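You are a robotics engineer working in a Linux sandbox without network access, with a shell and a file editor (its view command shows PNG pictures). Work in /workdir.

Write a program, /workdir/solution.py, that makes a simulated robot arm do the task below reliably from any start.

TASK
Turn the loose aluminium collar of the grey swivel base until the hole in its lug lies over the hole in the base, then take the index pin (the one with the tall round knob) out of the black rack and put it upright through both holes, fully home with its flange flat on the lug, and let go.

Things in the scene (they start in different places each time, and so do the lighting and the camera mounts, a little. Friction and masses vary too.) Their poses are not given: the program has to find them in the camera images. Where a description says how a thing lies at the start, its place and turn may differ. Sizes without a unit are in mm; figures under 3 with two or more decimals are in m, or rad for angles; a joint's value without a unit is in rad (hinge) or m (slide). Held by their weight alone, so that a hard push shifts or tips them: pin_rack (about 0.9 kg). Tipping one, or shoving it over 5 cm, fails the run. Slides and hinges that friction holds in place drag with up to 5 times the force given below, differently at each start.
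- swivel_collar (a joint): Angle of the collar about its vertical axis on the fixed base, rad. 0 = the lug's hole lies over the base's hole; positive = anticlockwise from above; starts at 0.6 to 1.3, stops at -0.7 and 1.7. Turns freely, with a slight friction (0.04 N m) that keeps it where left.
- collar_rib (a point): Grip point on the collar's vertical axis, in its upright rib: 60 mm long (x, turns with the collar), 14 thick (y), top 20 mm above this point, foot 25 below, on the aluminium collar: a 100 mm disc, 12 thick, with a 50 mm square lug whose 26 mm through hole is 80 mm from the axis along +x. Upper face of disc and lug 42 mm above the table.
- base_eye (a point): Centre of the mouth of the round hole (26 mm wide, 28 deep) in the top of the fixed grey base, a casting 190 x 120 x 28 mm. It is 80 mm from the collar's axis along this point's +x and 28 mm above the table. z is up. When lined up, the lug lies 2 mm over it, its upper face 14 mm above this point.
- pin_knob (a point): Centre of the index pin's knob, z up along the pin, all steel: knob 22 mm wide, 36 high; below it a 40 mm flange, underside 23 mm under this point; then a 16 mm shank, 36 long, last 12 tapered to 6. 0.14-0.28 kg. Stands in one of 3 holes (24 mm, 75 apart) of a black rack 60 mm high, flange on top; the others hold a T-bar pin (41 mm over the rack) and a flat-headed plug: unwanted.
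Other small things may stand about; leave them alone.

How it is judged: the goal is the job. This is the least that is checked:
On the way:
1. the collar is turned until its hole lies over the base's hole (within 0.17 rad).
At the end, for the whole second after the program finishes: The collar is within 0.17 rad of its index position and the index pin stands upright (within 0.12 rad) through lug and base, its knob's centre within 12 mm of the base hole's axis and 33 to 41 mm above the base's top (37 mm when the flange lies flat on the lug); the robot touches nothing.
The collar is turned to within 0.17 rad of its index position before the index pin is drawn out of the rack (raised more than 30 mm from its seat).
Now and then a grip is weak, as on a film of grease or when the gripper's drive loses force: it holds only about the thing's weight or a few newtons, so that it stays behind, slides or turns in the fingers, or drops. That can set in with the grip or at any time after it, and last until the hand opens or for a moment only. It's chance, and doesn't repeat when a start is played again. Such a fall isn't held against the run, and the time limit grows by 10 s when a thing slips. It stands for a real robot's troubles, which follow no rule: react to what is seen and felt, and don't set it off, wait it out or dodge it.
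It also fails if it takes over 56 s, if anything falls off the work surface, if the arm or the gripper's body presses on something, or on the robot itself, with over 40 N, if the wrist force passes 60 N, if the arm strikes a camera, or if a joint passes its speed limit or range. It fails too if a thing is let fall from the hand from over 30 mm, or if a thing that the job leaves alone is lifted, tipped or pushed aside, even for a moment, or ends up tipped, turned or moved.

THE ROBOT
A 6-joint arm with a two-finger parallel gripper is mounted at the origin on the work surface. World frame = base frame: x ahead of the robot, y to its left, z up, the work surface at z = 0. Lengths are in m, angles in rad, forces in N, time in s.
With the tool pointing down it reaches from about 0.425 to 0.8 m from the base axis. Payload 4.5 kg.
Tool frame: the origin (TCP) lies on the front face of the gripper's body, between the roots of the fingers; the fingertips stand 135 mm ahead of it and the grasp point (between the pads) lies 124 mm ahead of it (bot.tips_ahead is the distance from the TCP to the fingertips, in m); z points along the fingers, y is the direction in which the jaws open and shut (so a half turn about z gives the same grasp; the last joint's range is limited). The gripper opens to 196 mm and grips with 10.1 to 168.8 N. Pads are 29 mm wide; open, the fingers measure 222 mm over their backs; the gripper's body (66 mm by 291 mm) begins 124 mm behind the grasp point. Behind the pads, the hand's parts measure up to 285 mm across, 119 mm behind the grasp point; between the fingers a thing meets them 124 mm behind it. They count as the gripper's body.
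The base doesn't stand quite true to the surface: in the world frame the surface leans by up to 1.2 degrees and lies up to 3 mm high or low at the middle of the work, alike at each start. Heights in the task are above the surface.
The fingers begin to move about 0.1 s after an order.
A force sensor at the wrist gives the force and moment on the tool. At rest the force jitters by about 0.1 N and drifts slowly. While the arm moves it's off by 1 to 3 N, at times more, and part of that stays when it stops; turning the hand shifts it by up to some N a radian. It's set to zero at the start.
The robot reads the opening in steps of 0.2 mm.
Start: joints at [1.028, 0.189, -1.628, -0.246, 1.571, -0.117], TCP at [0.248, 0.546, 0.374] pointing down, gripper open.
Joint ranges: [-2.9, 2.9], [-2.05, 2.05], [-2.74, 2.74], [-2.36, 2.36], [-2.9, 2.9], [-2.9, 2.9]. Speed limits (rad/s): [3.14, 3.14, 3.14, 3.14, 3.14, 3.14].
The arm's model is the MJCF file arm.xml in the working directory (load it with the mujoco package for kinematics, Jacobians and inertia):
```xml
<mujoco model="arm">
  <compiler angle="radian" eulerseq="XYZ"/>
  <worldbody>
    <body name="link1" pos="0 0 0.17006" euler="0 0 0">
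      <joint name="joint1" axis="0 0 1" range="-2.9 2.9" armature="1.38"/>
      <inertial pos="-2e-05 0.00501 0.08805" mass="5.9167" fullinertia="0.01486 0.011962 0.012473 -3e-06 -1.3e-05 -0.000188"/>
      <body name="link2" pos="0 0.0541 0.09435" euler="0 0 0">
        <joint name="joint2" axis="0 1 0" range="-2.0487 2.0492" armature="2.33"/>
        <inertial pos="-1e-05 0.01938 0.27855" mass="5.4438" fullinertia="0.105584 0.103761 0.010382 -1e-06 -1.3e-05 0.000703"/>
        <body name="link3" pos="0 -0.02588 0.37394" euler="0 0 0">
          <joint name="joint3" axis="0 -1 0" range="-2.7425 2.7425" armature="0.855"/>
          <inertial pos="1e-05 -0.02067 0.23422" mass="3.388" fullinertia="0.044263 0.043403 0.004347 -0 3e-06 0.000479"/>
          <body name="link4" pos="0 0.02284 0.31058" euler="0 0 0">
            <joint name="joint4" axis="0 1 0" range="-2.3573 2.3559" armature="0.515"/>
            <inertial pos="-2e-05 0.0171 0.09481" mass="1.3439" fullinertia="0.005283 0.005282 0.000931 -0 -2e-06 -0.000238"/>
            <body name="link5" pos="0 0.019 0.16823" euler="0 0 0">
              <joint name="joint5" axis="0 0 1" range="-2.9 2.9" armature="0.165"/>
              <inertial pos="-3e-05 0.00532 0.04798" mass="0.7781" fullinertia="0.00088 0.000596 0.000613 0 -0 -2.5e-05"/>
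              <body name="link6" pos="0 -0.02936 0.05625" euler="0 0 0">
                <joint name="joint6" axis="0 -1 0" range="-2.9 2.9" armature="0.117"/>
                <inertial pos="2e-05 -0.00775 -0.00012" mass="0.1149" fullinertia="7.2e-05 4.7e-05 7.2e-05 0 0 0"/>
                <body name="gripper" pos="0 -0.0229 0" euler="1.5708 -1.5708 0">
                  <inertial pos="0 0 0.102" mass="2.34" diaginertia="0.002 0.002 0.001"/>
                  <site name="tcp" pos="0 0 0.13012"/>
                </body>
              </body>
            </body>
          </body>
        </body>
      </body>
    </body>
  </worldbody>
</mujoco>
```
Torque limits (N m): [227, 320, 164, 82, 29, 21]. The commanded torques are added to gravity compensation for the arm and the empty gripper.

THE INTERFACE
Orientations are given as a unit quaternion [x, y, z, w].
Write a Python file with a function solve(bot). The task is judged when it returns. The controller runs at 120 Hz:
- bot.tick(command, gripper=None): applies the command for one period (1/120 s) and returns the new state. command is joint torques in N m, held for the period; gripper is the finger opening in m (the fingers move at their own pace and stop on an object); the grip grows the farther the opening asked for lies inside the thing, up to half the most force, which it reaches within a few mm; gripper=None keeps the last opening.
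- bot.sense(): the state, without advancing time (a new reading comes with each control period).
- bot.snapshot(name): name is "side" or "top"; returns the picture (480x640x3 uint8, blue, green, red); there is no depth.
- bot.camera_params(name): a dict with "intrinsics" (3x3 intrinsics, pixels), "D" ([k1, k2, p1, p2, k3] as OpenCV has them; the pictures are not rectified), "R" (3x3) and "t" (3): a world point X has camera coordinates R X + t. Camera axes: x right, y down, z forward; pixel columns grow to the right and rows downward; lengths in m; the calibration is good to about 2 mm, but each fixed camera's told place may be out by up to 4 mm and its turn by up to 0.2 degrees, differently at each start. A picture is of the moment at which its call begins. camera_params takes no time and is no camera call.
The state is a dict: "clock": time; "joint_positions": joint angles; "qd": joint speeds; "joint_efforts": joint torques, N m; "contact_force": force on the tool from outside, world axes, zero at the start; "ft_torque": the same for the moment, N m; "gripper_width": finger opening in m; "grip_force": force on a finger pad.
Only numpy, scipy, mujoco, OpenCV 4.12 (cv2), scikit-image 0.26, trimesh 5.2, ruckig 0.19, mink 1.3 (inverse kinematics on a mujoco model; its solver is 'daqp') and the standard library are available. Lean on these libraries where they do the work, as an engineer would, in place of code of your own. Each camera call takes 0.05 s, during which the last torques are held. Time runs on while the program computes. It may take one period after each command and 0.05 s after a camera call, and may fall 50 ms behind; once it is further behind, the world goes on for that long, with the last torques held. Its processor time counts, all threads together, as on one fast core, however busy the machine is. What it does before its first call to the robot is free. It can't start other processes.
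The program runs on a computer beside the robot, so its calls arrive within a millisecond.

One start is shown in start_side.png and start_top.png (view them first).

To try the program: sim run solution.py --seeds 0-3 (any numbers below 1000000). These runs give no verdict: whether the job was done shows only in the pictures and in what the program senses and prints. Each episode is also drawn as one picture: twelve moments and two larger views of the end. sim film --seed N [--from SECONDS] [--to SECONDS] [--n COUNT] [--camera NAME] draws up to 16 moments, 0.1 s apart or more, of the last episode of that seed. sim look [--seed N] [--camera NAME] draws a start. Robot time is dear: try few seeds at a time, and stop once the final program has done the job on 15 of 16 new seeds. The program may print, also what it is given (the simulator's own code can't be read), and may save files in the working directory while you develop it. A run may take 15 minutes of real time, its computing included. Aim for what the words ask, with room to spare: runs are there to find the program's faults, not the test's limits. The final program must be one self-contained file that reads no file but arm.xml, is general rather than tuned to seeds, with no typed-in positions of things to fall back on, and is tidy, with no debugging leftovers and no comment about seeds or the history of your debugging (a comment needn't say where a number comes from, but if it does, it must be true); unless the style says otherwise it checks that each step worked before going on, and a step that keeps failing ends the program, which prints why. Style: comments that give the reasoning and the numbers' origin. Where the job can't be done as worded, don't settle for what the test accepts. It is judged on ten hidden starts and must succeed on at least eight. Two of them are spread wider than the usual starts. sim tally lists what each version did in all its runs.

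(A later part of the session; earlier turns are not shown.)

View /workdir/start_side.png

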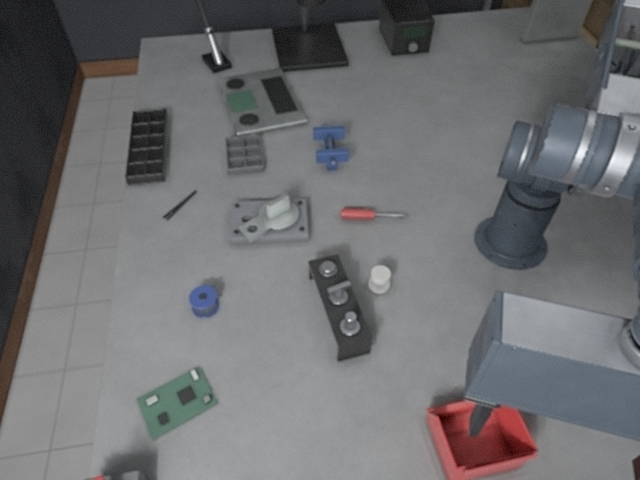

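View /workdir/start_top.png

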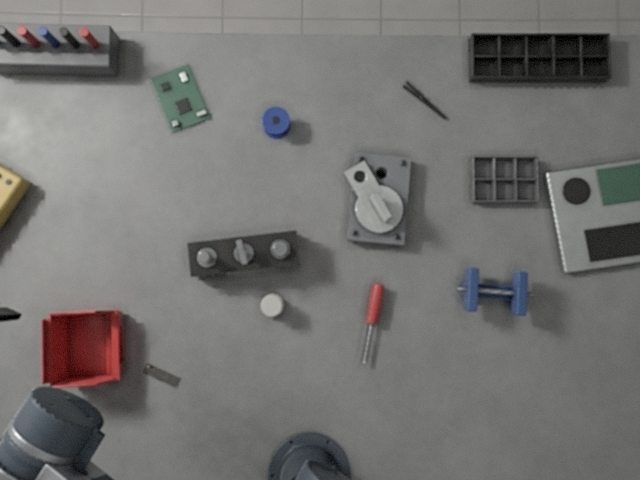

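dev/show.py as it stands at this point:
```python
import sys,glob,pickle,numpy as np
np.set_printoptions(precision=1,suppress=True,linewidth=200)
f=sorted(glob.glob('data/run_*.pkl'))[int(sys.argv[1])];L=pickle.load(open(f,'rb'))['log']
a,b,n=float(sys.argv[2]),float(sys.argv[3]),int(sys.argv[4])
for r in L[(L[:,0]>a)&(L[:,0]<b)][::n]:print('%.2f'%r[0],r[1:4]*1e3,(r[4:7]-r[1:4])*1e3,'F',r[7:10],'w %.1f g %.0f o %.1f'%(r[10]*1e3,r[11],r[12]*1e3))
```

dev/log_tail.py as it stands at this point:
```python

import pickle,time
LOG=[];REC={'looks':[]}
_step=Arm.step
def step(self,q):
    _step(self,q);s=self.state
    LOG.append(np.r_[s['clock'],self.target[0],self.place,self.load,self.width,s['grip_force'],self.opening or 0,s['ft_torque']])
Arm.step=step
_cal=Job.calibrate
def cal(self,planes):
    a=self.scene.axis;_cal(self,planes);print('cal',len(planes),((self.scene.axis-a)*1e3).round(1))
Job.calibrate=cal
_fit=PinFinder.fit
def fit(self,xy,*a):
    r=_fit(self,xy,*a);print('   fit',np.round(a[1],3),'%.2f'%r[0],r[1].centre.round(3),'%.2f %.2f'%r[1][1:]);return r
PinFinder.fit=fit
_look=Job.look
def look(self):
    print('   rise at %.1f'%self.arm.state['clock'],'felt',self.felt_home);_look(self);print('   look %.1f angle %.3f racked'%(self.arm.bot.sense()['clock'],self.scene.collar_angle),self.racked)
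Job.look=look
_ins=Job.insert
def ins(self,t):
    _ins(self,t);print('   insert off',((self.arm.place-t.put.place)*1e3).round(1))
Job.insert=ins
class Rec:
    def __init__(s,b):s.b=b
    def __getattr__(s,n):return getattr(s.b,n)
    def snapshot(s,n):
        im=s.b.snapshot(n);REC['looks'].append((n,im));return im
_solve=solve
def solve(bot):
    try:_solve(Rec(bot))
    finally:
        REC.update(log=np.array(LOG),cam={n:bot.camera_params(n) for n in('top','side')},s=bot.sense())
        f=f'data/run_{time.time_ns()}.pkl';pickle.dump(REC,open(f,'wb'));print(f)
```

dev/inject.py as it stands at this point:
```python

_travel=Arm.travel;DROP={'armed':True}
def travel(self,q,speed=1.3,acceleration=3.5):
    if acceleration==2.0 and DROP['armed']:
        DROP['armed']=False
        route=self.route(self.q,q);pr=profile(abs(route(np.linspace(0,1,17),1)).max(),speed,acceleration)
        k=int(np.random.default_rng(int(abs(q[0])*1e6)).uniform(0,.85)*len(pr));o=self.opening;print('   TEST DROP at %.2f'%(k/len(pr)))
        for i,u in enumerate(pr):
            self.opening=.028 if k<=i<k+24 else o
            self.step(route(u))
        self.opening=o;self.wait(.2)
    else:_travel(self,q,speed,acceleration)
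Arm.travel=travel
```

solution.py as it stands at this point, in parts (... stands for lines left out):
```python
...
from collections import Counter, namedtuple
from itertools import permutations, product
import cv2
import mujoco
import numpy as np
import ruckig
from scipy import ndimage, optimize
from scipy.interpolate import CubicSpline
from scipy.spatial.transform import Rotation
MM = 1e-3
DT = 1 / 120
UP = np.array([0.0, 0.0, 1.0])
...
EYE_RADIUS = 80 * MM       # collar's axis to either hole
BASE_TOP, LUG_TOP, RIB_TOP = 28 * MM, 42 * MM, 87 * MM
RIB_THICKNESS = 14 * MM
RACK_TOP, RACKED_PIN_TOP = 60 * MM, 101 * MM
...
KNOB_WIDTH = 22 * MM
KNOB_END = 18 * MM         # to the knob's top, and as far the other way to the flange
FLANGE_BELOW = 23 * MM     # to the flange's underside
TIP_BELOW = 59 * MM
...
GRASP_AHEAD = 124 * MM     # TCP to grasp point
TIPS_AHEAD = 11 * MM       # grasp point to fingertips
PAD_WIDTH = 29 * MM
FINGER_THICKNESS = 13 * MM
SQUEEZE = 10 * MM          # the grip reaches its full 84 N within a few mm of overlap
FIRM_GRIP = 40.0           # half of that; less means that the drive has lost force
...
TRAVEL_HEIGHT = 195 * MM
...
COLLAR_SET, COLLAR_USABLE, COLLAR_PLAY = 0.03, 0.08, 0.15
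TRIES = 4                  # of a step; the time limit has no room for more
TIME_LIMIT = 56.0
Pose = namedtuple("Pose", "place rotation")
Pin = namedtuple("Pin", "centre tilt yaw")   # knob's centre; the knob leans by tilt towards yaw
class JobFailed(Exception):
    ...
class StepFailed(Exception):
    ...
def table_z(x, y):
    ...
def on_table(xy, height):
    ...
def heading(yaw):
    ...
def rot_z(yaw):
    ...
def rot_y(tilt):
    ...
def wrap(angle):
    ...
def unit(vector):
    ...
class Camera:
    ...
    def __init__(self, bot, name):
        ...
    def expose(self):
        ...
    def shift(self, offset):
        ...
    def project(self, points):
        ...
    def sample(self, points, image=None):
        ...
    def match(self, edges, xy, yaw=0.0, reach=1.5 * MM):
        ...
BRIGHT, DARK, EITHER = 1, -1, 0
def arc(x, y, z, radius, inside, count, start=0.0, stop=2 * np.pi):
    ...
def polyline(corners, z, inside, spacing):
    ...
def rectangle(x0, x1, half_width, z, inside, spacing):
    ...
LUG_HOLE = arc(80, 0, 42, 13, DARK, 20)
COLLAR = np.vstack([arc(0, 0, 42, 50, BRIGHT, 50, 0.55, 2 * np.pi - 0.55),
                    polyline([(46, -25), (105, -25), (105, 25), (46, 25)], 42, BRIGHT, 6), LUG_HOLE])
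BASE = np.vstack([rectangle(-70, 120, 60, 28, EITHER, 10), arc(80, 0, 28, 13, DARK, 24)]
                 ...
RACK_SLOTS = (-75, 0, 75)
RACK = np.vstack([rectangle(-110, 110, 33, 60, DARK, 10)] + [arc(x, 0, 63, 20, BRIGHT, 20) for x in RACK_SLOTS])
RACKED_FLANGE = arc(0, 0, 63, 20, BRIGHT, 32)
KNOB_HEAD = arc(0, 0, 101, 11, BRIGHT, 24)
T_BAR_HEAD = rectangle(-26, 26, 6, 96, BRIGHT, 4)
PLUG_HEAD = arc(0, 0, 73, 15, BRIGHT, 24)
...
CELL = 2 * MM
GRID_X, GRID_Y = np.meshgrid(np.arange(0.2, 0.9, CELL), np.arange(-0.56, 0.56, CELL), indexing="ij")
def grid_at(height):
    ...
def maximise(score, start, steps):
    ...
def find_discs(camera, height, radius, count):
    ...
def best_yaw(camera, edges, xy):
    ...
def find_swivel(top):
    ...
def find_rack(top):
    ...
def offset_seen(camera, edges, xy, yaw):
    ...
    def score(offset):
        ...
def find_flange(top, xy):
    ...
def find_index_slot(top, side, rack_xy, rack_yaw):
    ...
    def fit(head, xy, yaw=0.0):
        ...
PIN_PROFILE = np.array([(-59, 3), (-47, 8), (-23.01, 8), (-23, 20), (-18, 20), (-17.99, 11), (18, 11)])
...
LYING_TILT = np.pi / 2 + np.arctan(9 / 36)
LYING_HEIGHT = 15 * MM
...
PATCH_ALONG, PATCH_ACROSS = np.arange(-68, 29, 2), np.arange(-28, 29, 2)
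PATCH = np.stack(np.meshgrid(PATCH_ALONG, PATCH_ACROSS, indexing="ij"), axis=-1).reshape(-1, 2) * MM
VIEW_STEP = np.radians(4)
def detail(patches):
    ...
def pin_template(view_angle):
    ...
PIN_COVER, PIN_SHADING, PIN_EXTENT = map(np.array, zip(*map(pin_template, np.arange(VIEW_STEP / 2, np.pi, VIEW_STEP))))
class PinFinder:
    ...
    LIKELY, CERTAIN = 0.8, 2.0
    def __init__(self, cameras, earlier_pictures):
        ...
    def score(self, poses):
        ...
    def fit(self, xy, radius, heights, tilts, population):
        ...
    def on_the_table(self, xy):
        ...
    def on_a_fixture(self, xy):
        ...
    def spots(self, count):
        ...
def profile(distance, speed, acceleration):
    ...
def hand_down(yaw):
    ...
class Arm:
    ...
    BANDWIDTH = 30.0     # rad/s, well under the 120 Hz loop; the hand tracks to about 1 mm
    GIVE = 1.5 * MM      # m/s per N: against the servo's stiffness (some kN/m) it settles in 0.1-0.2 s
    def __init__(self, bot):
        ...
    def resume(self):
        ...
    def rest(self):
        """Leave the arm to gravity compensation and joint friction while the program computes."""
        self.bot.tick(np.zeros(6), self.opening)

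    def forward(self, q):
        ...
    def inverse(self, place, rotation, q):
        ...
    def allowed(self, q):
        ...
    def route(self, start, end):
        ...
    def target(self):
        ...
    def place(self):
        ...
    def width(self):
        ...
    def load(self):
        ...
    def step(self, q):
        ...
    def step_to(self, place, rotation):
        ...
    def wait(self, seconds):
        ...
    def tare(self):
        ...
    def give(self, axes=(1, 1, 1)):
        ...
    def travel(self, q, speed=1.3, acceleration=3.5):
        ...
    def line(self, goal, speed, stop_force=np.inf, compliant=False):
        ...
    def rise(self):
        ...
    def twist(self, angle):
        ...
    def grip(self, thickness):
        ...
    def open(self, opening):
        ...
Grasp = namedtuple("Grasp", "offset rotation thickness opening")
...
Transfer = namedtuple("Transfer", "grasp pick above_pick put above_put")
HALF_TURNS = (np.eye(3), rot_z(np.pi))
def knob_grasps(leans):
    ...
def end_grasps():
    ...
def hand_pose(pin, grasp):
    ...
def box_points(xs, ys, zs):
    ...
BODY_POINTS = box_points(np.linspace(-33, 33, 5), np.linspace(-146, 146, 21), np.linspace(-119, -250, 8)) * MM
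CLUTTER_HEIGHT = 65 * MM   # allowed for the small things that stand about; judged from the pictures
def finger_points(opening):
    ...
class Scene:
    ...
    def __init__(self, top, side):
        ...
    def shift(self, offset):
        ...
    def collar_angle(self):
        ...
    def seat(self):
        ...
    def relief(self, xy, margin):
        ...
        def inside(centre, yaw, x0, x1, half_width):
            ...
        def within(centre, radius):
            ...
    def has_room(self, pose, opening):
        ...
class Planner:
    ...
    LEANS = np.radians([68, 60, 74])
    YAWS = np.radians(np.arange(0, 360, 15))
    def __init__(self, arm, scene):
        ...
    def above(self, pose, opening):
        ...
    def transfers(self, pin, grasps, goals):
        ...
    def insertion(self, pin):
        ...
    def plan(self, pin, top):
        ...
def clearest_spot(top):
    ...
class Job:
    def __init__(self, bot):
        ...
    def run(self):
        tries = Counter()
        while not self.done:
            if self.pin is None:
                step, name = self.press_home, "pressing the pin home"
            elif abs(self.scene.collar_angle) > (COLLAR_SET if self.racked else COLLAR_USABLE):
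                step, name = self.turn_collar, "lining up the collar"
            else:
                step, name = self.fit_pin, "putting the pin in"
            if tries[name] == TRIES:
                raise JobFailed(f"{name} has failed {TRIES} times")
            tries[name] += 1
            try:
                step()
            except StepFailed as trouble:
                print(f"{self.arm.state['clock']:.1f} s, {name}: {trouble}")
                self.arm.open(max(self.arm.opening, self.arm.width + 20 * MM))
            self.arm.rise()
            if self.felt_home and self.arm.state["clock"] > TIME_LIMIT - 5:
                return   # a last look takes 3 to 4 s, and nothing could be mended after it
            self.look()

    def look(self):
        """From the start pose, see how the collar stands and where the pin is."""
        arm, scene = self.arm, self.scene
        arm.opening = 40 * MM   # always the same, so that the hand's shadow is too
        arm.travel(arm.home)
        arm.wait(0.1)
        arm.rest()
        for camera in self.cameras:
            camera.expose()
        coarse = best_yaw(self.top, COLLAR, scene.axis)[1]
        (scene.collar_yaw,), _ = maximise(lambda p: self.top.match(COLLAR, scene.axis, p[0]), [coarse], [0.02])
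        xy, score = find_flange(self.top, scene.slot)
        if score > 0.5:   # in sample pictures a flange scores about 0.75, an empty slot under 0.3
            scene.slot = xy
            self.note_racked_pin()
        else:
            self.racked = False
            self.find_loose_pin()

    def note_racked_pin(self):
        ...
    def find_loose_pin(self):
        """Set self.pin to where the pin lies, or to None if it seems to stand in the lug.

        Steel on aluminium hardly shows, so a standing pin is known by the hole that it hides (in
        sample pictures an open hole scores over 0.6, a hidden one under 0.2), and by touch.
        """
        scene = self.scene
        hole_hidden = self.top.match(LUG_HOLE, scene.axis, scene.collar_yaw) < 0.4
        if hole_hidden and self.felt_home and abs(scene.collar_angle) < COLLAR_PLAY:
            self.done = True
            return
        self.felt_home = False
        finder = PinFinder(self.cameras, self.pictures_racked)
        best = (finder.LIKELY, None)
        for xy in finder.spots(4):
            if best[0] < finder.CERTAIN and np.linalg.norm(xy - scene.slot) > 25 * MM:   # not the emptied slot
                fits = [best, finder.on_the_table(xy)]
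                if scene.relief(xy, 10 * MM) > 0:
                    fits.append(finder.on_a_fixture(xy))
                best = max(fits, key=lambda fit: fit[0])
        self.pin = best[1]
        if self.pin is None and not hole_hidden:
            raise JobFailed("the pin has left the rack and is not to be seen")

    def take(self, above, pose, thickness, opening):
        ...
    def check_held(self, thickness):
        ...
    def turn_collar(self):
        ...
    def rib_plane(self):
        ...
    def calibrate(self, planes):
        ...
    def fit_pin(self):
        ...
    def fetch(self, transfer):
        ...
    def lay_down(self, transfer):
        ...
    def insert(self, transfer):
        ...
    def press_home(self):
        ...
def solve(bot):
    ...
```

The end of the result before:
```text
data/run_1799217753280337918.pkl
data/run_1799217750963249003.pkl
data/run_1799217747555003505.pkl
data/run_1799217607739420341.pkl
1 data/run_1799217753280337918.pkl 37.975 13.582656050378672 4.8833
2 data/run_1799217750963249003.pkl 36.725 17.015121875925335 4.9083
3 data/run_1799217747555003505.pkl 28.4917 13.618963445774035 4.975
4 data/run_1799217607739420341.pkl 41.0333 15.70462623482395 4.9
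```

```bash
cd /workdir; python dev/show.py -2 21 37 12 | cut -c1-120; sim film --seed 15 --from 16.5 --to 52 --n 12 --camera top
```

```text
21.01 [392.5 474.4 237.8] [-0. -0. -0.] F [ 1.5  1.8 -0.3] w 42.1 g 0 o 42.0
21.11 [432.3 445.3 234.5] [-0. -0. -0.] F [1.7 1.5 0.1] w 42.1 g 0 o 42.0
21.21 [470.  412.8 231.2] [-0. -0. -0.] F [ 2.6  2.2 -0.3] w 42.1 g 0 o 42.0
21.31 [505.1 377.1 227.9] [ 0. -0. -0.] F [ 2.7  2.6 -1. ] w 42.1 g 0 o 42.0
21.41 [537.6 338.4 224.6] [-0. -0. -0.] F [1.2 0.9 0.5] w 42.1 g 0 o 42.0
21.51 [567.1 297.  221.2] [-0. -0. -0.] F [ 2.1  0.9 -0.8] w 42.1 g 0 o 42.0
21.61 [593.3 253.  217.9] [-0.1 -0.1 -0.1] F [ 2.5  0.8 -0.6] w 42.1 g 0 o 42.0
21.71 [616.1 206.6 214.6] [-0. -0. -0.] F [ 3.5  0.9 -0.1] w 42.1 g 0 o 42.0
21.81 [635.3 158.3 211.3] [-0.  0.  0.] F [ 3.3  0.8 -0. ] w 42.1 g 0 o 42.0
21.91 [650.7 108.2 208. ] [-0.  -0.1 -0. ] F [ 3.4  0.9 -0.1] w 42.1 g 0 o 42.0
22.01 [662.   56.6 204.7] [-0. -0. -0.] F [4.1 0.5 0.7] w 42.1 g 0 o 42.0
22.11 [669.3   4.3 201.4] [-0. -0. -0.] F [ 4.9 -1.9 -0.2] w 42.1 g 0 o 42.0
22.21 [672.3 -42.3 198.6] [-0.  0. -0.] F [ 4.4 -4.7 -1.2] w 42.1 g 0 o 42.0
22.31 [672.4 -75.4 196.5] [-0.   0.1 -0. ] F [ 2.9 -4.8 -0.6] w 42.1 g 0 o 42.0
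22.41 [671.7 -94.1 195.4] [-0.   0.1  0. ] F [ 2.  -4.3 -0.4] w 42.1 g 0 o 42.0
22.51 [671.4 -99.4 195. ] [0.  0.1 0.1] F [ 2.1 -2.  -0.4] w 42.1 g 0 o 42.0
22.61 [671.4 -99.6 194.7] [-0.   0.   0.3] F [ 2.4 -0.4  0.8] w 42.1 g 0 o 42.0
22.71 [671.4 -99.6 188.8] [ 0.2 -0.  -0.2] F [3.1 0.  2. ] w 42.1 g 0 o 42.0
22.81 [671.4 -99.6 171.4] [ 0.1 -0.  -0.2] F [2.5 0.2 2.5] w 42.1 g 0 o 42.0
22.91 [671.4 -99.6 144.1] [-0.   0.  -0.1] F [ 2.8 -0.6  0.8] w 42.1 g 0 o 42.0
23.01 [671.4 -99.6 114.2] [-0.4  0.2  0.7] F [2.5 0.2 0.1] w 42.1 g 0 o 42.0
23.11 [671.4 -99.6  86.4] [-0.4  0.2  0.5] F [ 3.5  0.5 -2.7] w 42.1 g 0 o 42.0
23.21 [671.4 -99.6  68. ] [-0.1  0.1  0.3] F [ 2.7 -0.2 -3.2] w 42.1 g 0 o 42.0
23.31 [671.4 -99.6  61.3] [0.  0.  0.2] F [ 2.4 -0.3 -2.3] w 42.1 g 0 o 42.0
23.41 [671.4 -99.6  60.8] [0.1 0.  0.1] F [ 2.6 -0.3 -0.3] w 42.1 g 0 o 42.0
23.51 [671.4 -99.6  60.8] [ 0.  0. -0.] F [ 2.5 -0.3 -0.1] w 42.1 g 0 o 42.0
23.61 [671.4 -99.6  59.9] [0.1 0.  0.1] F [-0.1  0.1  1.4] w 42.1 g 0 o 42.0
23.71 [671.4 -99.6  55.3] [ 0.  0. -0.] F [ 0.1 -0.1 -0.4] w 42.1 g 0 o 42.0
23.81 [671.4 -99.6  50.3] [0. 0. 0.] F [-0.   0.  -0.4] w 42.1 g 0 o 42.0
23.91 [671.4 -99.6  45.4] [0.  0.  0.1] F [-0.5  0.  -0.1] w 42.1 g 0 o 42.0
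24.01 [671.4 -99.6  40.4] [ 0. -0.  0.] F [ 0.1  0.2 -0. ] w 42.1 g 0 o 42.0
24.11 [671.4 -99.6  35.4] [-0. -0. -0.] F [-0.1  0.4 -0.2] w 42.1 g 0 o 42.0
24.21 [671.4 -99.6  30.4] [-0.1 -0.1 -0. ] F [-0.7  0.5 -0.2] w 42.1 g 0 o 42.0
24.31 [671.4 -99.6  25.5] [-0.1 -0.  -0.1] F [-0.1  0.9  0.1] w 42.1 g 0 o 42.0
24.41 [671.4 -99.6  21.3] [-0.1  0.  -0.1] F [-0.1  0.5 -1.3] w 42.1 g 0 o 42.0
24.51 [671.4 -99.6  20.8] [ 0.2 -0.1 -0.2] F [-0.1 -0.1 -0.1] w 42.1 g 0 o 42.0
24.61 [671.4 -99.6  20.8] [ 0.1 -0.1 -0.3] F [-0.1 -0.1 -0.1] w 42.1 g 0 o 42.0
24.71 [671.4 -99.6  20.8] [ 0.2 -0.1 -0.2] F [ 0.  -0.   0.1] w 42.1 g 0 o 39.0
24.81 [671.4 -99.6  20.8] [ 0.2 -0.  -0.2] F [-0.1  0.  -0. ] w 40.3 g 0 o 35.0
24.91 [671.4 -99.6  20.8] [ 0.1 -0.  -0.3] F [-0. -0.  0.] w 36.7 g 0 o 31.0
25.01 [671.4 -99.6  20.8] [ 0.2 -0.  -0.2] F [-0.1  0.1  0. ] w 32.6 g 0 o 27.0
25.11 [671.4 -99.6  20.8] [ 0.1 -0.  -0.2] F [-0.  -0.1 -0. ] w 28.8 g 0 o 23.0
25.21 [671.4 -99.6  20.8] [ 0.1  0.  -0.2] F [-0.2 -0.3  0.4] w 24.7 g 0 o 19.0
25.31 [671.4 -99.6  20.8] [ 0.1  0.  -0.2] F [ 0.1  0.1 -0.3] w 21.1 g 51 o 15.0
25.41 [671.4 -99.6  20.8] [ 0.1  0.  -0.2] F [ 0.1  0.  -0.6] w 20.7 g 84 o 12.3
25.51 [671.4 -99.6  20.8] [ 0.1  0.  -0.1] F [ 0.2 -0.  -0.9] w 20.7 g 84 o 12.3
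25.61 [671.4 -99.6  20.8] [ 0.   0.  -0.1] F [ 0.2 -0.  -1.1] w 20.7 g 84 o 12.3
25.71 [671.4 -99.6  20.8] [ 0.   0.  -0.1] F [ 0.2 -0.1 -1.1] w 20.7 g 84 o 12.3
25.81 [671.4 -99.6  22.4] [-0.   0.1 -0.2] F [-0.  -0.  -4.3] w 20.7 g 84 o 12.3
25.91 [671.4 -99.6  29.5] [ 0. -0. -0.] F [-0.2  0.1 -2.4] w 20.7 g 84 o 12.3
26.01 [671.4 -99.6  37.4] [-0.  -0.  -0.1] F [-0.   0.4 -2.7] w 20.7 g 84 o 12.3
26.11 [671.4 -99.6  45.4] [-0.1 -0.1 -0.1] F [-0.5  0.2 -2.6] w 20.7 g 84 o 12.3
26.21 [671.4 -99.6  53.4] [-0.1 -0.1 -0.1] F [-0.1  0.4 -2.3] w 20.7 g 84 o 12.3
26.31 [671.4 -99.6  59.9] [-0.1 -0.1  0. ] F [0.5 0.3 0.2] w 20.7 g 84 o 12.3
26.41 [671.4 -99.6  60.8] [-0.3 -0.1  0.1] F [-0.   0.2 -2. ] w 20.7 g 84 o 12.3
26.51 [671.4 -99.6  63.3] [-0.1 -0.2 -0.2] F [ 0.3  0.3 -5. ] w 20.7 g 84 o 12.3
26.61 [671.4 -99.6  75.7] [-0.  -0.2 -0.1] F [ 0.2  0.7 -5.9] w 20.7 g 84 o 12.3
26.71 [671.4 -99.6  99.6] [ 0.  -0.1 -0.1] F [ 0.4 -0.6 -4.5] w 20.7 g 84 o 12.3
26.81 [671.4 -99.6 129.1] [ 0. -0.  0.] F [ 0.4  0.2 -2.6] w 20.7 g 84 o 12.3
26.91 [671.4 -99.6 158.5] [-0.3  0.2  0.6] F [ 0.3  0.4 -0.5] w 20.7 g 84 o 12.3
27.01 [671.4 -99.6 181.6] [-0.4  0.3  0.6] F [0.  0.4 0.9] w 20.7 g 84 o 12.3
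27.11 [671.4 -99.6 193. ] [-0.3  0.2  0.3] F [0.  0.4 1.1] w 20.7 g 84 o 12.3
27.21 [671.4 -99.6 195. ] [-0.2  0.2  0.2] F [ 0.2  0.3 -1.6] w 20.7 g 84 o 12.3
27.31 [671.4 -99.6 195. ] [0.  0.2 0.2] F [ 0.1 -0.2 -2.6] w 20.7 g 84 o 12.3
27.41 [ 671.4 -100.2  195.1] [0.2 0.3 0.2] F [-0.1  0.1 -2.5] w 20.7 g 84 o 12.3
27.51 [ 671.5 -101.4  195.1] [0.1 0.2 0.1] F [ 0.1 -0.  -2.5] w 20.7 g 84 o 12.3
27.61 [ 671.5 -103.2  195.2] [0.1 0.1 0.1] F [-0.1 -0.4 -2.5] w 20.7 g 84 o 12.3
27.71 [ 671.2 -105.6  195.2] [0.  0.1 0. ] F [ 0.2 -0.3 -2.9] w 20.7 g 84 o 12.3
27.81 [ 670.8 -108.5  195.1] [0.  0.1 0. ] F [ 0.5  0.1 -2.4] w 20.7 g 84 o 12.3
27.91 [ 670.2 -112.   195. ] [-0.6  0.4 -0.1] F [-0.1  1.  -1.8] w 20.7 g 84 o 12.3
28.01 [ 669.6 -115.7  194.9] [ 0.3  0.  -0.3] F [ 0.3  0.5 -2.2] w 20.7 g 84 o 12.3
28.11 [ 669.1 -119.5  194.9] [ 0.4 -0.  -0. ] F [ 0.4  0.8 -3.3] w 20.7 g 84 o 12.3
28.21 [ 668.8 -123.3  195. ] [0.2 0.  0. ] F [-0.2  0.3 -2.9] w 20.7 g 84 o 12.3
28.31 [ 668.4 -127.1  195. ] [0.1 0.  0. ] F [ 0.1  0.4 -2.6] w 20.7 g 84 o 12.3
28.41 [ 667.9 -130.9  195. ] [ 0.1  0.1 -0. ] F [ 0.2  0.8 -2.8] w 20.7 g 84 o 12.3
28.51 [ 667.4 -134.7  195. ] [ 0.   0.1 -0. ] F [ 0.6  1.4 -2.8] w 20.7 g 84 o 12.3
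28.61 [ 666.8 -138.4  195. ] [ 0.   0.1 -0. ] F [ 0.3  1.3 -2.6] w 20.7 g 84 o 12.3
28.71 [ 666.2 -142.2  195. ] [0.  0.1 0. ] F [ 0.5  1.1 -3. ] w 20.7 g 84 o 12.3
28.81 [ 665.6 -145.9  195. ] [ 0.   0.1 -0. ] F [ 0.5  1.9 -3.5] w 20.7 g 84 o 12.3
28.91 [ 665.  -149.7  195. ] [-0.   0.1 -0.1] F [-2.4  3.  -1.1] w 20.7 g 84 o 12.3
29.01 [ 664.4 -153.5  195. ] [-0.1  0.1 -0. ] F [-1.9  4.  -2.7] w 20.7 g 84 o 12.3
29.11 [ 663.7 -157.2  195. ] [-0.   0.1  0.1] F [ 0.8  3.9 -5.3] w 20.7 g 84 o 12.3
29.21 [ 663. -161.  195.] [0.7 0.2 0.7] F [-0.5  5.1 -7.9] w 20.7 g 84 o 12.3
29.31 [ 662.3 -164.7  195. ] [1.4 0.2 1.2] F [ 1.3  4.6 -7.6] w 20.7 g 84 o 12.3
29.41 [ 661.7 -168.5  195. ] [0.7 0.2 0.6] F [ 0.5  5.3 -8.9] w 20.7 g 84 o 12.3
29.51 [ 660.9 -172.2  195. ] [0.2 0.1 0.2] F [ 0.9  5.1 -8.9] w 20.7 g 84 o 12.3
29.61 [ 660.2 -176.   195. ] [-0.  0.  0.] F [ 1.   5.2 -9.1] w 20.7 g 84 o 12.3
29.71 [ 659.3 -179.7  195. ] [-0.2 -0.  -0. ] F [ 1.5  5.  -9.3] w 20.7 g 84 o 12.3
29.81 [ 658.3 -183.5  195.1] [-0.4 -0.1 -0.1] F [ 1.   5.6 -9.7] w 20.7 g 84 o 12.3
29.91 [ 657.5 -187.2  195.1] [-0.5 -0.1 -0.1] F [  2.1   6.  -10.2] w 20.7 g 84 o 12.3
30.01 [ 656.9 -190.9  195. ] [-0.5 -0.1 -0. ] F [  1.3   5.3 -10. ] w 20.7 g 84 o 12.3
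30.11 [ 656.4 -194.4  194.9] [-0.2 -0.   0.1] F [ 0.7  4.5 -9.7] w 20.7 g 84 o 12.3
30.21 [ 655.9 -197.4  194.8] [-0.2 -0.   0.1] F [ 0.5  3.3 -7.3] w 20.7 g 84 o 12.3
30.31 [ 655.3 -199.8  194.8] [-0.2  0.1  0.1] F [ 0.9  2.5 -6.3] w 20.7 g 84 o 12.3
30.41 [ 654.7 -201.5  194.9] [-0.   0.1  0.3] F [ 0.7  2.4 -5.3] w 20.7 g 84 o 12.3
30.51 [ 654.2 -202.6  195. ] [-0.   0.   0.2] F [-0.1  2.2 -5. ] w 20.7 g 84 o 12.3
30.61 [ 654.  -203.1  195. ] [-0.   0.   0.1] F [-0.   1.9 -4.3] w 20.7 g 84 o 12.3
30.71 [ 654.  -203.2  195. ] [-0.  -0.   0.1] F [-0.3  1.7 -3.6] w 20.7 g 84 o 12.3
30.81 [ 654.  -203.2  193. ] [0.1 0.  0.2] F [-0.1  1.5 -1.3] w 20.7 g 84 o 12.3
30.91 [ 654.  -203.2  181.9] [0.  0.  0.1] F [-0.2  1.8 -1.9] w 20.7 g 84 o 12.3
31.01 [ 654.  -203.2  164. ] [-0. -0.  0.] F [ 0.   1.9 -3.9] w 20.7 g 84 o 12.3
31.11 [ 654.  -203.2  148.4] [-0. -0.  0.] F [ 0.1  1.8 -6.3] w 20.7 g 84 o 12.3
31.21 [ 654.  -203.2  142.6] [ 0.  -0.   0.1] F [-0.2  1.7 -5.4] w 20.7 g 84 o 12.3
31.31 [ 654.  -203.2  142.3] [0.1 0.  0.1] F [-0.1  1.7 -3.6] w 20.7 g 84 o 12.3
31.41 [ 654.  -203.2  142.3] [0. 0. 0.] F [-0.2  1.7 -3.6] w 20.7 g 84 o 12.3
31.51 [ 654.  -203.2  141.1] [ 0.  -0.   0.1] F [0.  0.2 1.2] w 20.7 g 84 o 12.3
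31.61 [ 654.  -203.2  137.7] [ 0. -0.  0.] F [-0.1 -0.  -0.1] w 20.7 g 84 o 12.3
31.71 [ 654.  -203.2  134.2] [ 0.  -0.   0.1] F [0.  0.1 0.1] w 20.7 g 84 o 12.3
31.81 [ 654.  -203.2  130.7] [ 0.  -0.   0.1] F [ 0.2  0.3 -0.2] w 20.7 g 84 o 12.3
31.91 [ 654.  -203.2  127.2] [ 0.  -0.   0.1] F [-0.5  0.1  0.1] w 20.7 g 84 o 12.3
32.01 [ 654.  -203.2  123.7] [ 0.  -0.   0.1] F [-0.1  0.2  0.1] w 20.7 g 84 o 12.3
32.11 [ 654.  -203.2  120.2] [-0. -0.  0.] F [0.  0.2 0.1] w 20.7 g 84 o 12.3
32.21 [ 654.  -203.2  116.7] [-0.  0.  0.] F [-0.   0.1  0.2] w 20.7 g 84 o 12.3
32.31 [ 654.  -203.2  113.2] [-0.1  0.  -0. ] F [ 0.1  0.3 -0. ] w 20.7 g 84 o 12.3
32.41 [ 654.  -203.2  109.7] [-0.2  0.  -0. ] F [0.2 0.3 0.1] w 20.7 g 84 o 12.3
32.51 [ 654.  -203.2  106.2] [-0.4 -0.  -0.1] F [0.4 0.2 0. ] w 20.7 g 84 o 12.3
32.61 [ 654.  -203.2  102.7] [-0.4 -0.  -0.1] F [0.2 0.3 0.2] w 20.7 g 84 o 12.3
32.71 [ 654.  -203.2   99.2] [-0.2 -0.  -0.1] F [-0.1  0.4  0.2] w 20.7 g 84 o 12.3
32.81 [ 654.  -203.2   95.7] [-0.1  0.   0. ] F [ 0.   0.2 -0. ] w 20.7 g 84 o 12.3
32.91 [ 654.  -203.2   92.2] [-0. -0.  0.] F [0.1 0.2 0.4] w 20.7 g 84 o 12.3
33.01 [ 654.  -203.2   88.7] [-0. -0.  0.] F [-0.   0.2  0.2] w 20.7 g 84 o 12.3
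33.11 [ 654.  -203.2   85.2] [-0.  -0.   0.1] F [-0.   0.4  0.3] w 20.7 g 84 o 12.3
33.21 [ 654.  -203.2   81.7] [ 0.  -0.   0.1] F [ 0.1  0.6 -0. ] w 20.7 g 84 o 12.3
33.31 [ 654.  -203.2   78.2] [ 0.  -0.   0.1] F [-0.4  0.4  0. ] w 20.7 g 84 o 12.3
33.41 [ 654.  -203.2   74.8] [ 0. -0.  0.] F [-0.1 -0.1 -0.2] w 20.7 g 84 o 12.3
33.51 [ 653.9 -203.2   71.3] [ 0.2 -0.2  0.8] F [-1.3  1.   5.7] w 20.7 g 84 o 12.3
33.61 [ 653.9 -203.1   70.7] [ 0.5 -0.5  1.4] F [-0.4 -0.2  3.9] w 20.7 g 84 o 42.0
33.71 [ 653.9 -203.1   70.7] [ 0.4 -0.1  0.5] F [0.  0.5 2.2] w 31.3 g 0 o 42.0
33.81 [ 653.9 -203.1   70.7] [0.3 0.1 0.1] F [-0.   0.3  2.5] w 40.7 g 0 o 42.0
33.91 [ 653.9 -203.1   73.2] [ 0.5  0.1 -0.6] F [-0.1  0.4 -0.6] w 41.9 g 0 o 42.0
34.01 [ 653.9 -203.1   85.6] [ 0.7  0.1 -0.3] F [ 0.4  0.1 -0.4] w 42.1 g 0 o 42.0
34.11 [ 653.9 -203.1  109.5] [ 0.4  0.1 -0.1] F [ 0.3 -0.   1.3] w 42.1 g 0 o 42.0
34.21 [ 653.9 -203.1  139.1] [-0.   0.  -0.3] F [ 1.1 -0.5  2.5] w 42.1 g 0 o 42.0
34.31 [ 653.9 -203.1  167.3] [-0.5  0.  -0.4] F [-0.7 -0.4  4.8] w 42.1 g 0 o 42.0
34.41 [ 653.9 -203.1  186.7] [-0.3  0.  -0.3] F [ 0.  -0.   5.4] w 42.1 g 0 o 42.0
34.51 [ 653.9 -203.1  194.3] [-0.2  0.  -0.2] F [-0.3  0.2  4.4] w 42.1 g 0 o 42.0
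34.61 [ 653.9 -203.1  195. ] [-0.2  0.  -0.2] F [-0.2  0.2  2. ] w 42.1 g 0 o 40.0
34.71 [ 654.9 -198.7  195.2] [-0.2 -0.6  0.4] F [-0.6 -3.   1.5] w 41.2 g 0 o 40.0
34.81 [ 658.8 -179.6  196.2] [-0.1 -0.4  0.4] F [-0.7 -4.   1.7] w 40.1 g 0 o 40.0
34.91 [ 664.4 -143.5  198.2] [ 0.  -0.2  0.2] F [ 0.4 -3.5  1.7] w 40.1 g 0 o 40.0
35.01 [668.9 -90.5 201.2] [ 0.  -0.1  0.1] F [ 1.1 -2.1  2.6] w 40.1 g 0 o 40.0
35.11 [668.8 -28.2 204.7] [ 0.  -0.1  0. ] F [1.4 0.4 2.9] w 40.1 g 0 o 40.0
35.21 [663.1  34.1 208.1] [-0.  -0.1 -0. ] F [-0.2  0.9  3.5] w 40.1 g 0 o 40.0
35.31 [651.6  95.2 211.6] [-0. -0.  0.] F [0.4 0.9 3.6] w 40.1 g 0 o 40.0
35.41 [634.4 154.4 215.1] [-0.1  0.  -0. ] F [-0.2  1.   2.8] w 40.1 g 0 o 40.0
35.51 [612.  211.2 218.6] [-0.1  0.  -0. ] F [-0.5  1.5  3.7] w 40.1 g 0 o 40.0
35.61 [584.6 265.2 222.1] [-0.1  0.  -0. ] F [-0.7  2.   3.2] w 40.1 g 0 o 40.0
35.71 [552.5 315.9 225.6] [-0.  0. -0.] F [-2.9 -0.2  3.9] w 40.1 g 0 o 40.0
35.81 [516.  363.  229.1] [0.  0.2 0.2] F [-1.6  0.9  3.3] w 40.1 g 0 o 40.0
35.91 [475.6 406.1 232.6] [0.2 0.4 0.5] F [-2.2  1.1  3.7] w 40.1 g 0 o 40.0
36.01 [431.8 444.8 236.1] [0.1 0.2 0.2] F [-1.9  0.1  0.6] w 40.1 g 0 o 40.0
36.11 [384.8 478.9 239.6] [-0.1 -0.1  0. ] F [-1.   0.2  3.8] w 40.1 g 0 o 40.0
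36.21 [336.3 507.7 243. ] [-0.3 -0.4 -0.2] F [-3.4  0.   4. ] w 40.1 g 0 o 40.0
36.31 [294.4 527.9 245.8] [-0.2 -0.3 -0.1] F [-5.7  1.7  5.4] w 40.1 g 0 o 40.0
36.41 [265.5 539.7 247.7] [-0.1 -0.2 -0.1] F [-5.1  0.5  4.3] w 40.1 g 0 o 40.0
36.51 [250.6 545.  248.7] [-0.1 -0.1 -0. ] F [-4.7 -0.4  3.6] w 40.1 g 0 o 40.0
36.61 [247.6 546.1 248.9] [-0.1 -0.  -0. ] F [-3.  -1.1  3.8] w 40.1 g 0 o 40.0
36.71 [247.6 546.1 248.9] [-0.1  0.  -0. ] F [-2.3 -1.3  3.7] w 40.1 g 0 o 40.0
picture: /workdir/pics/part_0_15.png
```

View /workdir/pics/part_0_15.png

```bash
cd /workdir; python dev/show.py -2 4.6 8 10 | cut -c1-120; python - <<'E'
import glob,pickle,numpy as np
L=pickle.load(open(sorted(glob.glob('data/run_*.pkl'))[-2],'rb'))['log']
i=np.flatnonzero(np.diff(L[:,0])>.01);print(L[i,0],L[i+1,0])
E
```

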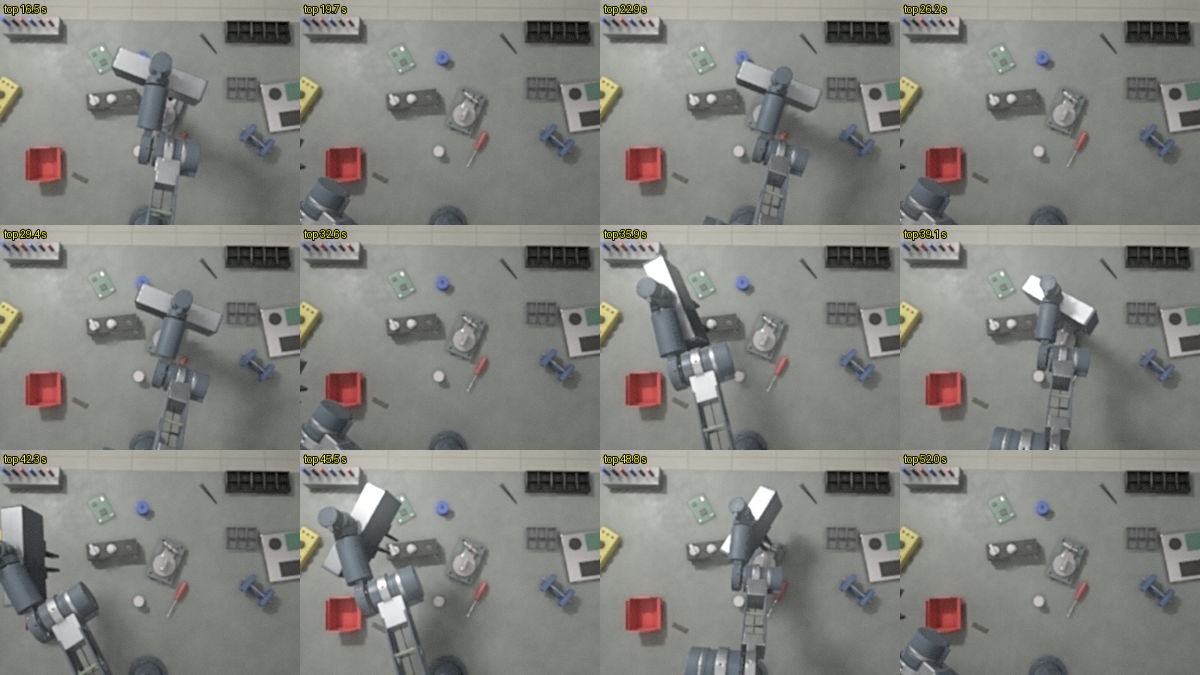

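```text
4.61 [ 577.6 -194.7   68.9] [ 0.   0.1 -0. ] F [0.1 0.  0.1] w 28.1 g 0 o 22.3
4.69 [ 577.6 -194.7   68.9] [ 0.   0.1 -0.1] F [0.1 0.  0.1] w 24.7 g 0 o 19.0
4.78 [ 577.6 -194.7   68.9] [ 0.   0.1 -0.1] F [0.1 0.  0.1] w 21.4 g 0 o 15.7
4.86 [ 577.6 -194.7   68.9] [ 0.   0.1 -0. ] F [0.1 0.  0.1] w 18.0 g 0 o 12.3
4.94 [ 577.  -194.4   69.4] [-0.2  0.4 -0.6] F [-10.    5.6   8.1] w 14.8 g 7 o 9.0
5.03 [ 576.4 -194.1   69.6] [-0.   0.3 -0.8] F [-1.9  1.  -1.6] w 13.7 g 84 o 5.7
5.11 [ 576.3 -194.    69.5] [ 0.1  0.2 -0.7] F [-1.5  0.9 -1.8] w 13.7 g 84 o 4.3
5.19 [ 576.2 -193.9   69.3] [ 0.2  0.2 -0.5] F [-1.1  0.8 -2.4] w 13.7 g 84 o 4.3
5.28 [ 576.1 -193.9   69.1] [ 0.2  0.1 -0.2] F [-0.4  0.5 -2.9] w 13.7 g 84 o 4.3
5.36 [ 576.1 -193.9   68.9] [ 0.3  0.1 -0. ] F [-0.3  0.3 -2.3] w 13.7 g 84 o 4.3
5.44 [ 576.1 -193.8   68.7] [0.3 0.1 0.1] F [ 0.1  0.5 -1.8] w 13.7 g 84 o 4.3
5.53 [ 576.1 -193.8   68.7] [0.3 0.1 0.2] F [ 0.7  0.1 -1.9] w 13.7 g 84 o 4.3
5.61 [ 576.3 -193.8   68.4] [0.2 0.  0.4] F [ 3.1 -0.8 -4.6] w 13.7 g 84 o 4.3
5.69 [ 576.5 -193.9   68. ] [-0.1  0.   0.8] F [ 1.6 -0.3 -1.3] w 13.7 g 84 o 4.3
5.78 [ 576.6 -193.9   68. ] [-0.  -0.   0.8] F [1.2 0.1 2. ] w 13.7 g 84 o 4.3
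5.86 [ 576.8 -193.9   68.2] [-0.1 -0.1  0.6] F [ 1.5 -0.1  3. ] w 13.7 g 84 o 4.3
5.94 [ 576.8 -193.9   68.5] [-0.1 -0.2  0.3] F [ 0.6 -0.1  2.9] w 13.7 g 84 o 4.3
6.03 [ 576.9 -194.    68.6] [ 0.  -0.4  0.2] F [ 0.6 -0.4  1.9] w 13.7 g 84 o 4.3
6.11 [ 576.9 -194.    68.7] [ 0.  -0.4  0.1] F [ 1.4 -1.1  0.5] w 13.7 g 84 o 4.3
6.19 [ 577.1 -194.1   68.7] [-0.  -0.5  0.1] F [ 1.6 -1.6  0.1] w 13.7 g 84 o 4.3
6.28 [ 577.2 -194.3   68.7] [-0.1 -0.5  0.1] F [ 1.7 -2.2 -0.2] w 13.7 g 84 o 4.3
6.36 [ 577.3 -194.4   68.7] [-0.1 -0.4  0.1] F [ 0.9 -2.9 -0.4] w 13.7 g 84 o 4.3
6.44 [ 577.3 -194.7   68.8] [-0.1 -0.4  0.1] F [ 0.6 -3.1  0.2] w 13.7 g 84 o 4.3
6.53 [ 577.4 -194.9   68.8] [-0.1 -0.3  0.1] F [ 1.  -2.4 -0.3] w 13.7 g 84 o 4.3
6.61 [ 577.4 -195.    68.8] [-0.1 -0.3  0.1] F [ 0.7 -1.9 -0.3] w 13.7 g 84 o 4.3
6.69 [ 577.4 -195.1   68.8] [-0.2 -0.4  0. ] F [ 0.  -1.8  0.2] w 13.7 g 84 o 4.3
6.78 [ 577.4 -195.3   68.8] [-0.2 -0.5  0. ] F [ 0.1 -1.8  0.1] w 13.7 g 84 o 4.3
6.86 [ 577.5 -195.4   68.8] [-0.2 -0.5  0. ] F [ 0.1 -2.   0.2] w 13.7 g 84 o 4.3
6.94 [ 577.5 -195.5   68.8] [-0.2 -0.4  0. ] F [-0.3 -1.5  0.2] w 13.7 g 84 o 4.3
7.03 [ 577.5 -195.6   68.8] [-0.2 -0.4  0. ] F [ 0.1 -2.   0.1] w 13.7 g 84 o 4.3
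7.11 [ 577.4 -195.7   68.9] [-0.2 -0.3 -0.1] F [-0.5 -1.6  0.8] w 13.7 g 84 o 4.3
7.19 [ 577.4 -195.8   68.9] [-0.2 -0.2 -0.1] F [-0.9 -1.3  1.2] w 13.7 g 84 o 4.3
7.28 [ 577.3 -195.8   69. ] [-0.1 -0.1 -0.2] F [-1.1 -1.1  1.6] w 13.7 g 84 o 4.3
7.36 [ 577.2 -195.9   69.1] [ 0.  -0.1 -0.3] F [-1.6 -0.7  2. ] w 13.7 g 84 o 4.3
7.44 [ 577.2 -195.9   69.2] [ 0.  -0.  -0.4] F [-1.7 -0.7  2.2] w 13.7 g 84 o 44.0
7.53 [ 577.2 -195.9   69.2] [ 0.2  0.3 -0.4] F [ 0.2 -0.1  1.5] w 15.3 g 0 o 44.0
7.61 [ 577.2 -195.9   69.2] [ 0.5  1.6 -0.6] F [1.3 1.  0.1] w 29.2 g 0 o 44.0
7.69 [ 577.2 -195.9   69.2] [ 0.5  1.5 -0.6] F [1.3 0.7 0.1] w 41.2 g 0 o 44.0
7.78 [ 577.2 -195.9   69.7] [ 0.5  1.3 -0.4] F [ 1.5  0.8 -1. ] w 43.4 g 0 o 44.0
7.86 [ 577.2 -195.9   74.5] [ 0.4  0.8 -0.3] F [ 1.1  1.2 -2.8] w 43.9 g 0 o 44.0
7.94 [ 577.2 -195.9   87.2] [ 0.3  0.4 -0.1] F [ 1.5  0.6 -2.6] w 43.9 g 0 o 44.0
[10.2417 19.9833] [10.5583 20.4333]
```

```bash
cd /workdir; python - <<'E'
import glob,pickle,numpy as np
np.set_printoptions(precision=1,suppress=True,linewidth=200)
L=pickle.load(open(sorted(glob.glob('data/run_*.pkl'))[-2],'rb'))['log'];F=np.linalg.norm(L[:,7:10],axis=1)
for t in range(0,37): 
    m=(L[:,0]>=t)&(L[:,0]<t+1)
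    if m.any():print(t,F[m].max().round(1),end=' | ')
E
cat /tmp/ed.py - > /tmp/e.py <<'EOF'
rep('''            tries[name] += 1
''','''            if self.arm.state["clock"] > TIME_LIMIT:   # a slip earns 10 s more, about one step's worth
                raise JobFailed(f"there is no time left for {name}")
            tries[name] += 1
''')
rep('''                return   # a last look takes 3 to 4 s, and nothing could be mended after it
''','''                self.arm.rest()
                return   # a last look takes 3 to 4 s, and nothing could be mended after it
''')
rep('''        """Leave the arm to gravity compensation and joint friction while the program computes."""
''','''        """Leave the arm to gravity compensation and joint friction while the program computes."""
        self.wait(0.1)
''')
rep("        arm.wait(0.1)\n        arm.rest()","        arm.rest()")
rep("sample pictures an open hole scores over 0.6, a hidden one under 0.2)","sample pictures an open hole scores about 0.8, a hidden one under 0.3)")
rep("scene.collar_yaw) < 0.4","scene.collar_yaw) < 0.55")
save()
s=open('dev/log_tail.py').read()
s=s.replace("self.opening or 0,s['ft_torque']]","self.opening or 0,s['contact_force']]")
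open('dev/log_tail.py','w').write(s)
EOF
python /tmp/e.py
cat > dev/stop2.py <<'E'

_fl=Job.find_loose_pin
def fl(self):
    _fl(self);raise JobFailed('data only')
Job.find_loose_pin=fl
E
cat solution.py dev/log_tail.py <(sed 's/uniform(0,.85)/uniform(.5,.68)/' dev/inject.py) dev/stop2.py > droptest.py; sim run droptest.py --seeds 15-18
```

```text
0 5.3 | 1 6.0 | 2 5.8 | 3 1.9 | 4 17.0 | 5 6.7 | 6 3.2 | 7 3.5 | 8 5.5 | 9 6.2 | 10 5.6 | 11 5.6 | 12 3.4 | 13 1.5 | 14 5.2 | 15 6.0 | 16 4.3 | 17 3.4 | 18 7.4 | 19 7.0 | 20 4.4 | 21 4.4 | 22 6.8 | 23 4.5 | 24 1.8 | 25 4.5 | 26 6.0 | 27 3.7 | 28 5.2 | 29 12.1 | 30 11.4 | 31 6.9 | 32 0.7 | 33 7.4 | 34 5.6 | 35 5.7 | 36 8.1 | seed 15: ran (28.16 s, 0.75 s of it while the program computed)
  peaks (forces smoothed over 0.04 s; joint_speed as a share of its limit): {'wrist_N': 14.75, 'joint_speed': 0.41}
  printed:
    cal 2 [ 0.9 -2.3]
       rise at 8.4 felt False
       look 10.3 angle 0.001 racked True
    14.5 s, putting the pin in: the grip is weak
       rise at 15.5 felt False
       look 17.2 angle 0.001 racked True
       TEST DROP at 0.61
    24.0 s, putting the pin in: the jaws are at 12 mm, not on a part of 22 mm
       rise at 24.3 felt False
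       fit [0.015 0.015] 1.12 [0.622 0.053 0.014] 1.82 2.79
       fit [0.015 0.075] 1.74 [0.622 0.043 0.06 ] 1.24 1.27
       fit [0.015 0.015] 2.45 [0.622 0.009 0.015] 1.82 -1.95
    Stopped: data only.
    data/run_1799217899257790381.pkl
seed 16: ran (22.42 s, 1.25 s of it while the program computed)
  peaks (forces smoothed over 0.04 s; joint_speed as a share of its limit): {'wrist_N': 14.0, 'joint_speed': 0.41}
  printed:
    cal 2 [2.2 3.7]
       rise at 8.1 felt False
       look 10.2 angle 0.000 racked True
       TEST DROP at 0.55
    17.7 s, putting the pin in: the jaws are at 12 mm, not on a part of 22 mm
       rise at 17.9 felt False
       fit [0.015 0.015] 0.66 [ 0.565 -0.153  0.016] 1.82 -2.01
       fit [0.015 0.075] 0.88 [ 0.571 -0.142  0.065] 1.52 -1.73
    Stopped: data only.
    data/run_1799217885355690692.pkl
seed 17: ran (22.23 s, 0.3 s of it while the program computed)
  peaks (forces smoothed over 0.04 s; joint_speed as a share of its limit): {'wrist_N': 17.3, 'joint_speed': 0.41}
  printed:
    cal 2 [ 4.2 -5.1]
       rise at 8.5 felt False
       look 10.7 angle -0.002 racked True
       TEST DROP at 0.59
    18.4 s, putting the pin in: the jaws are at 12 mm, not on a part of 22 mm
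       rise at 18.7 felt False
       fit [0.015 0.015] 2.94 [ 0.505 -0.154  0.016] 1.82 -2.12
    Stopped: data only.
    data/run_1799217887250135899.pkl
seed 18: ran (20.87 s, 0.47 s of it while the program computed)
  peaks (forces smoothed over 0.04 s; joint_speed as a share of its limit): {'wrist_N': 8.63, 'joint_speed': 0.41}
  printed:
    cal 2 [-0.  -1.6]
       rise at 8.2 felt False
       look 10.1 angle 0.004 racked True
       TEST DROP at 0.55
    17.0 s, putting the pin in: the jaws are at 12 mm, not on a part of 22 mm
       rise at 17.3 felt False
       fit [0.015 0.015] 1.89 [ 0.777 -0.227  0.016] 1.82 -1.32
       fit [0.015 0.015] -0.28 [ 0.425 -0.018  0.015] 1.82 2.17
    Stopped: data only.
    data/run_1799217882858952343.pkl
seed 15 drawn, picture: /workdir/pics/film_43_15.png
seed 16 drawn, picture: /workdir/pics/film_43_16.png
seed 17 drawn, picture: /workdir/pics/film_43_17.png
seed 18 drawn, picture: /workdir/pics/film_43_18.png
4 run
```

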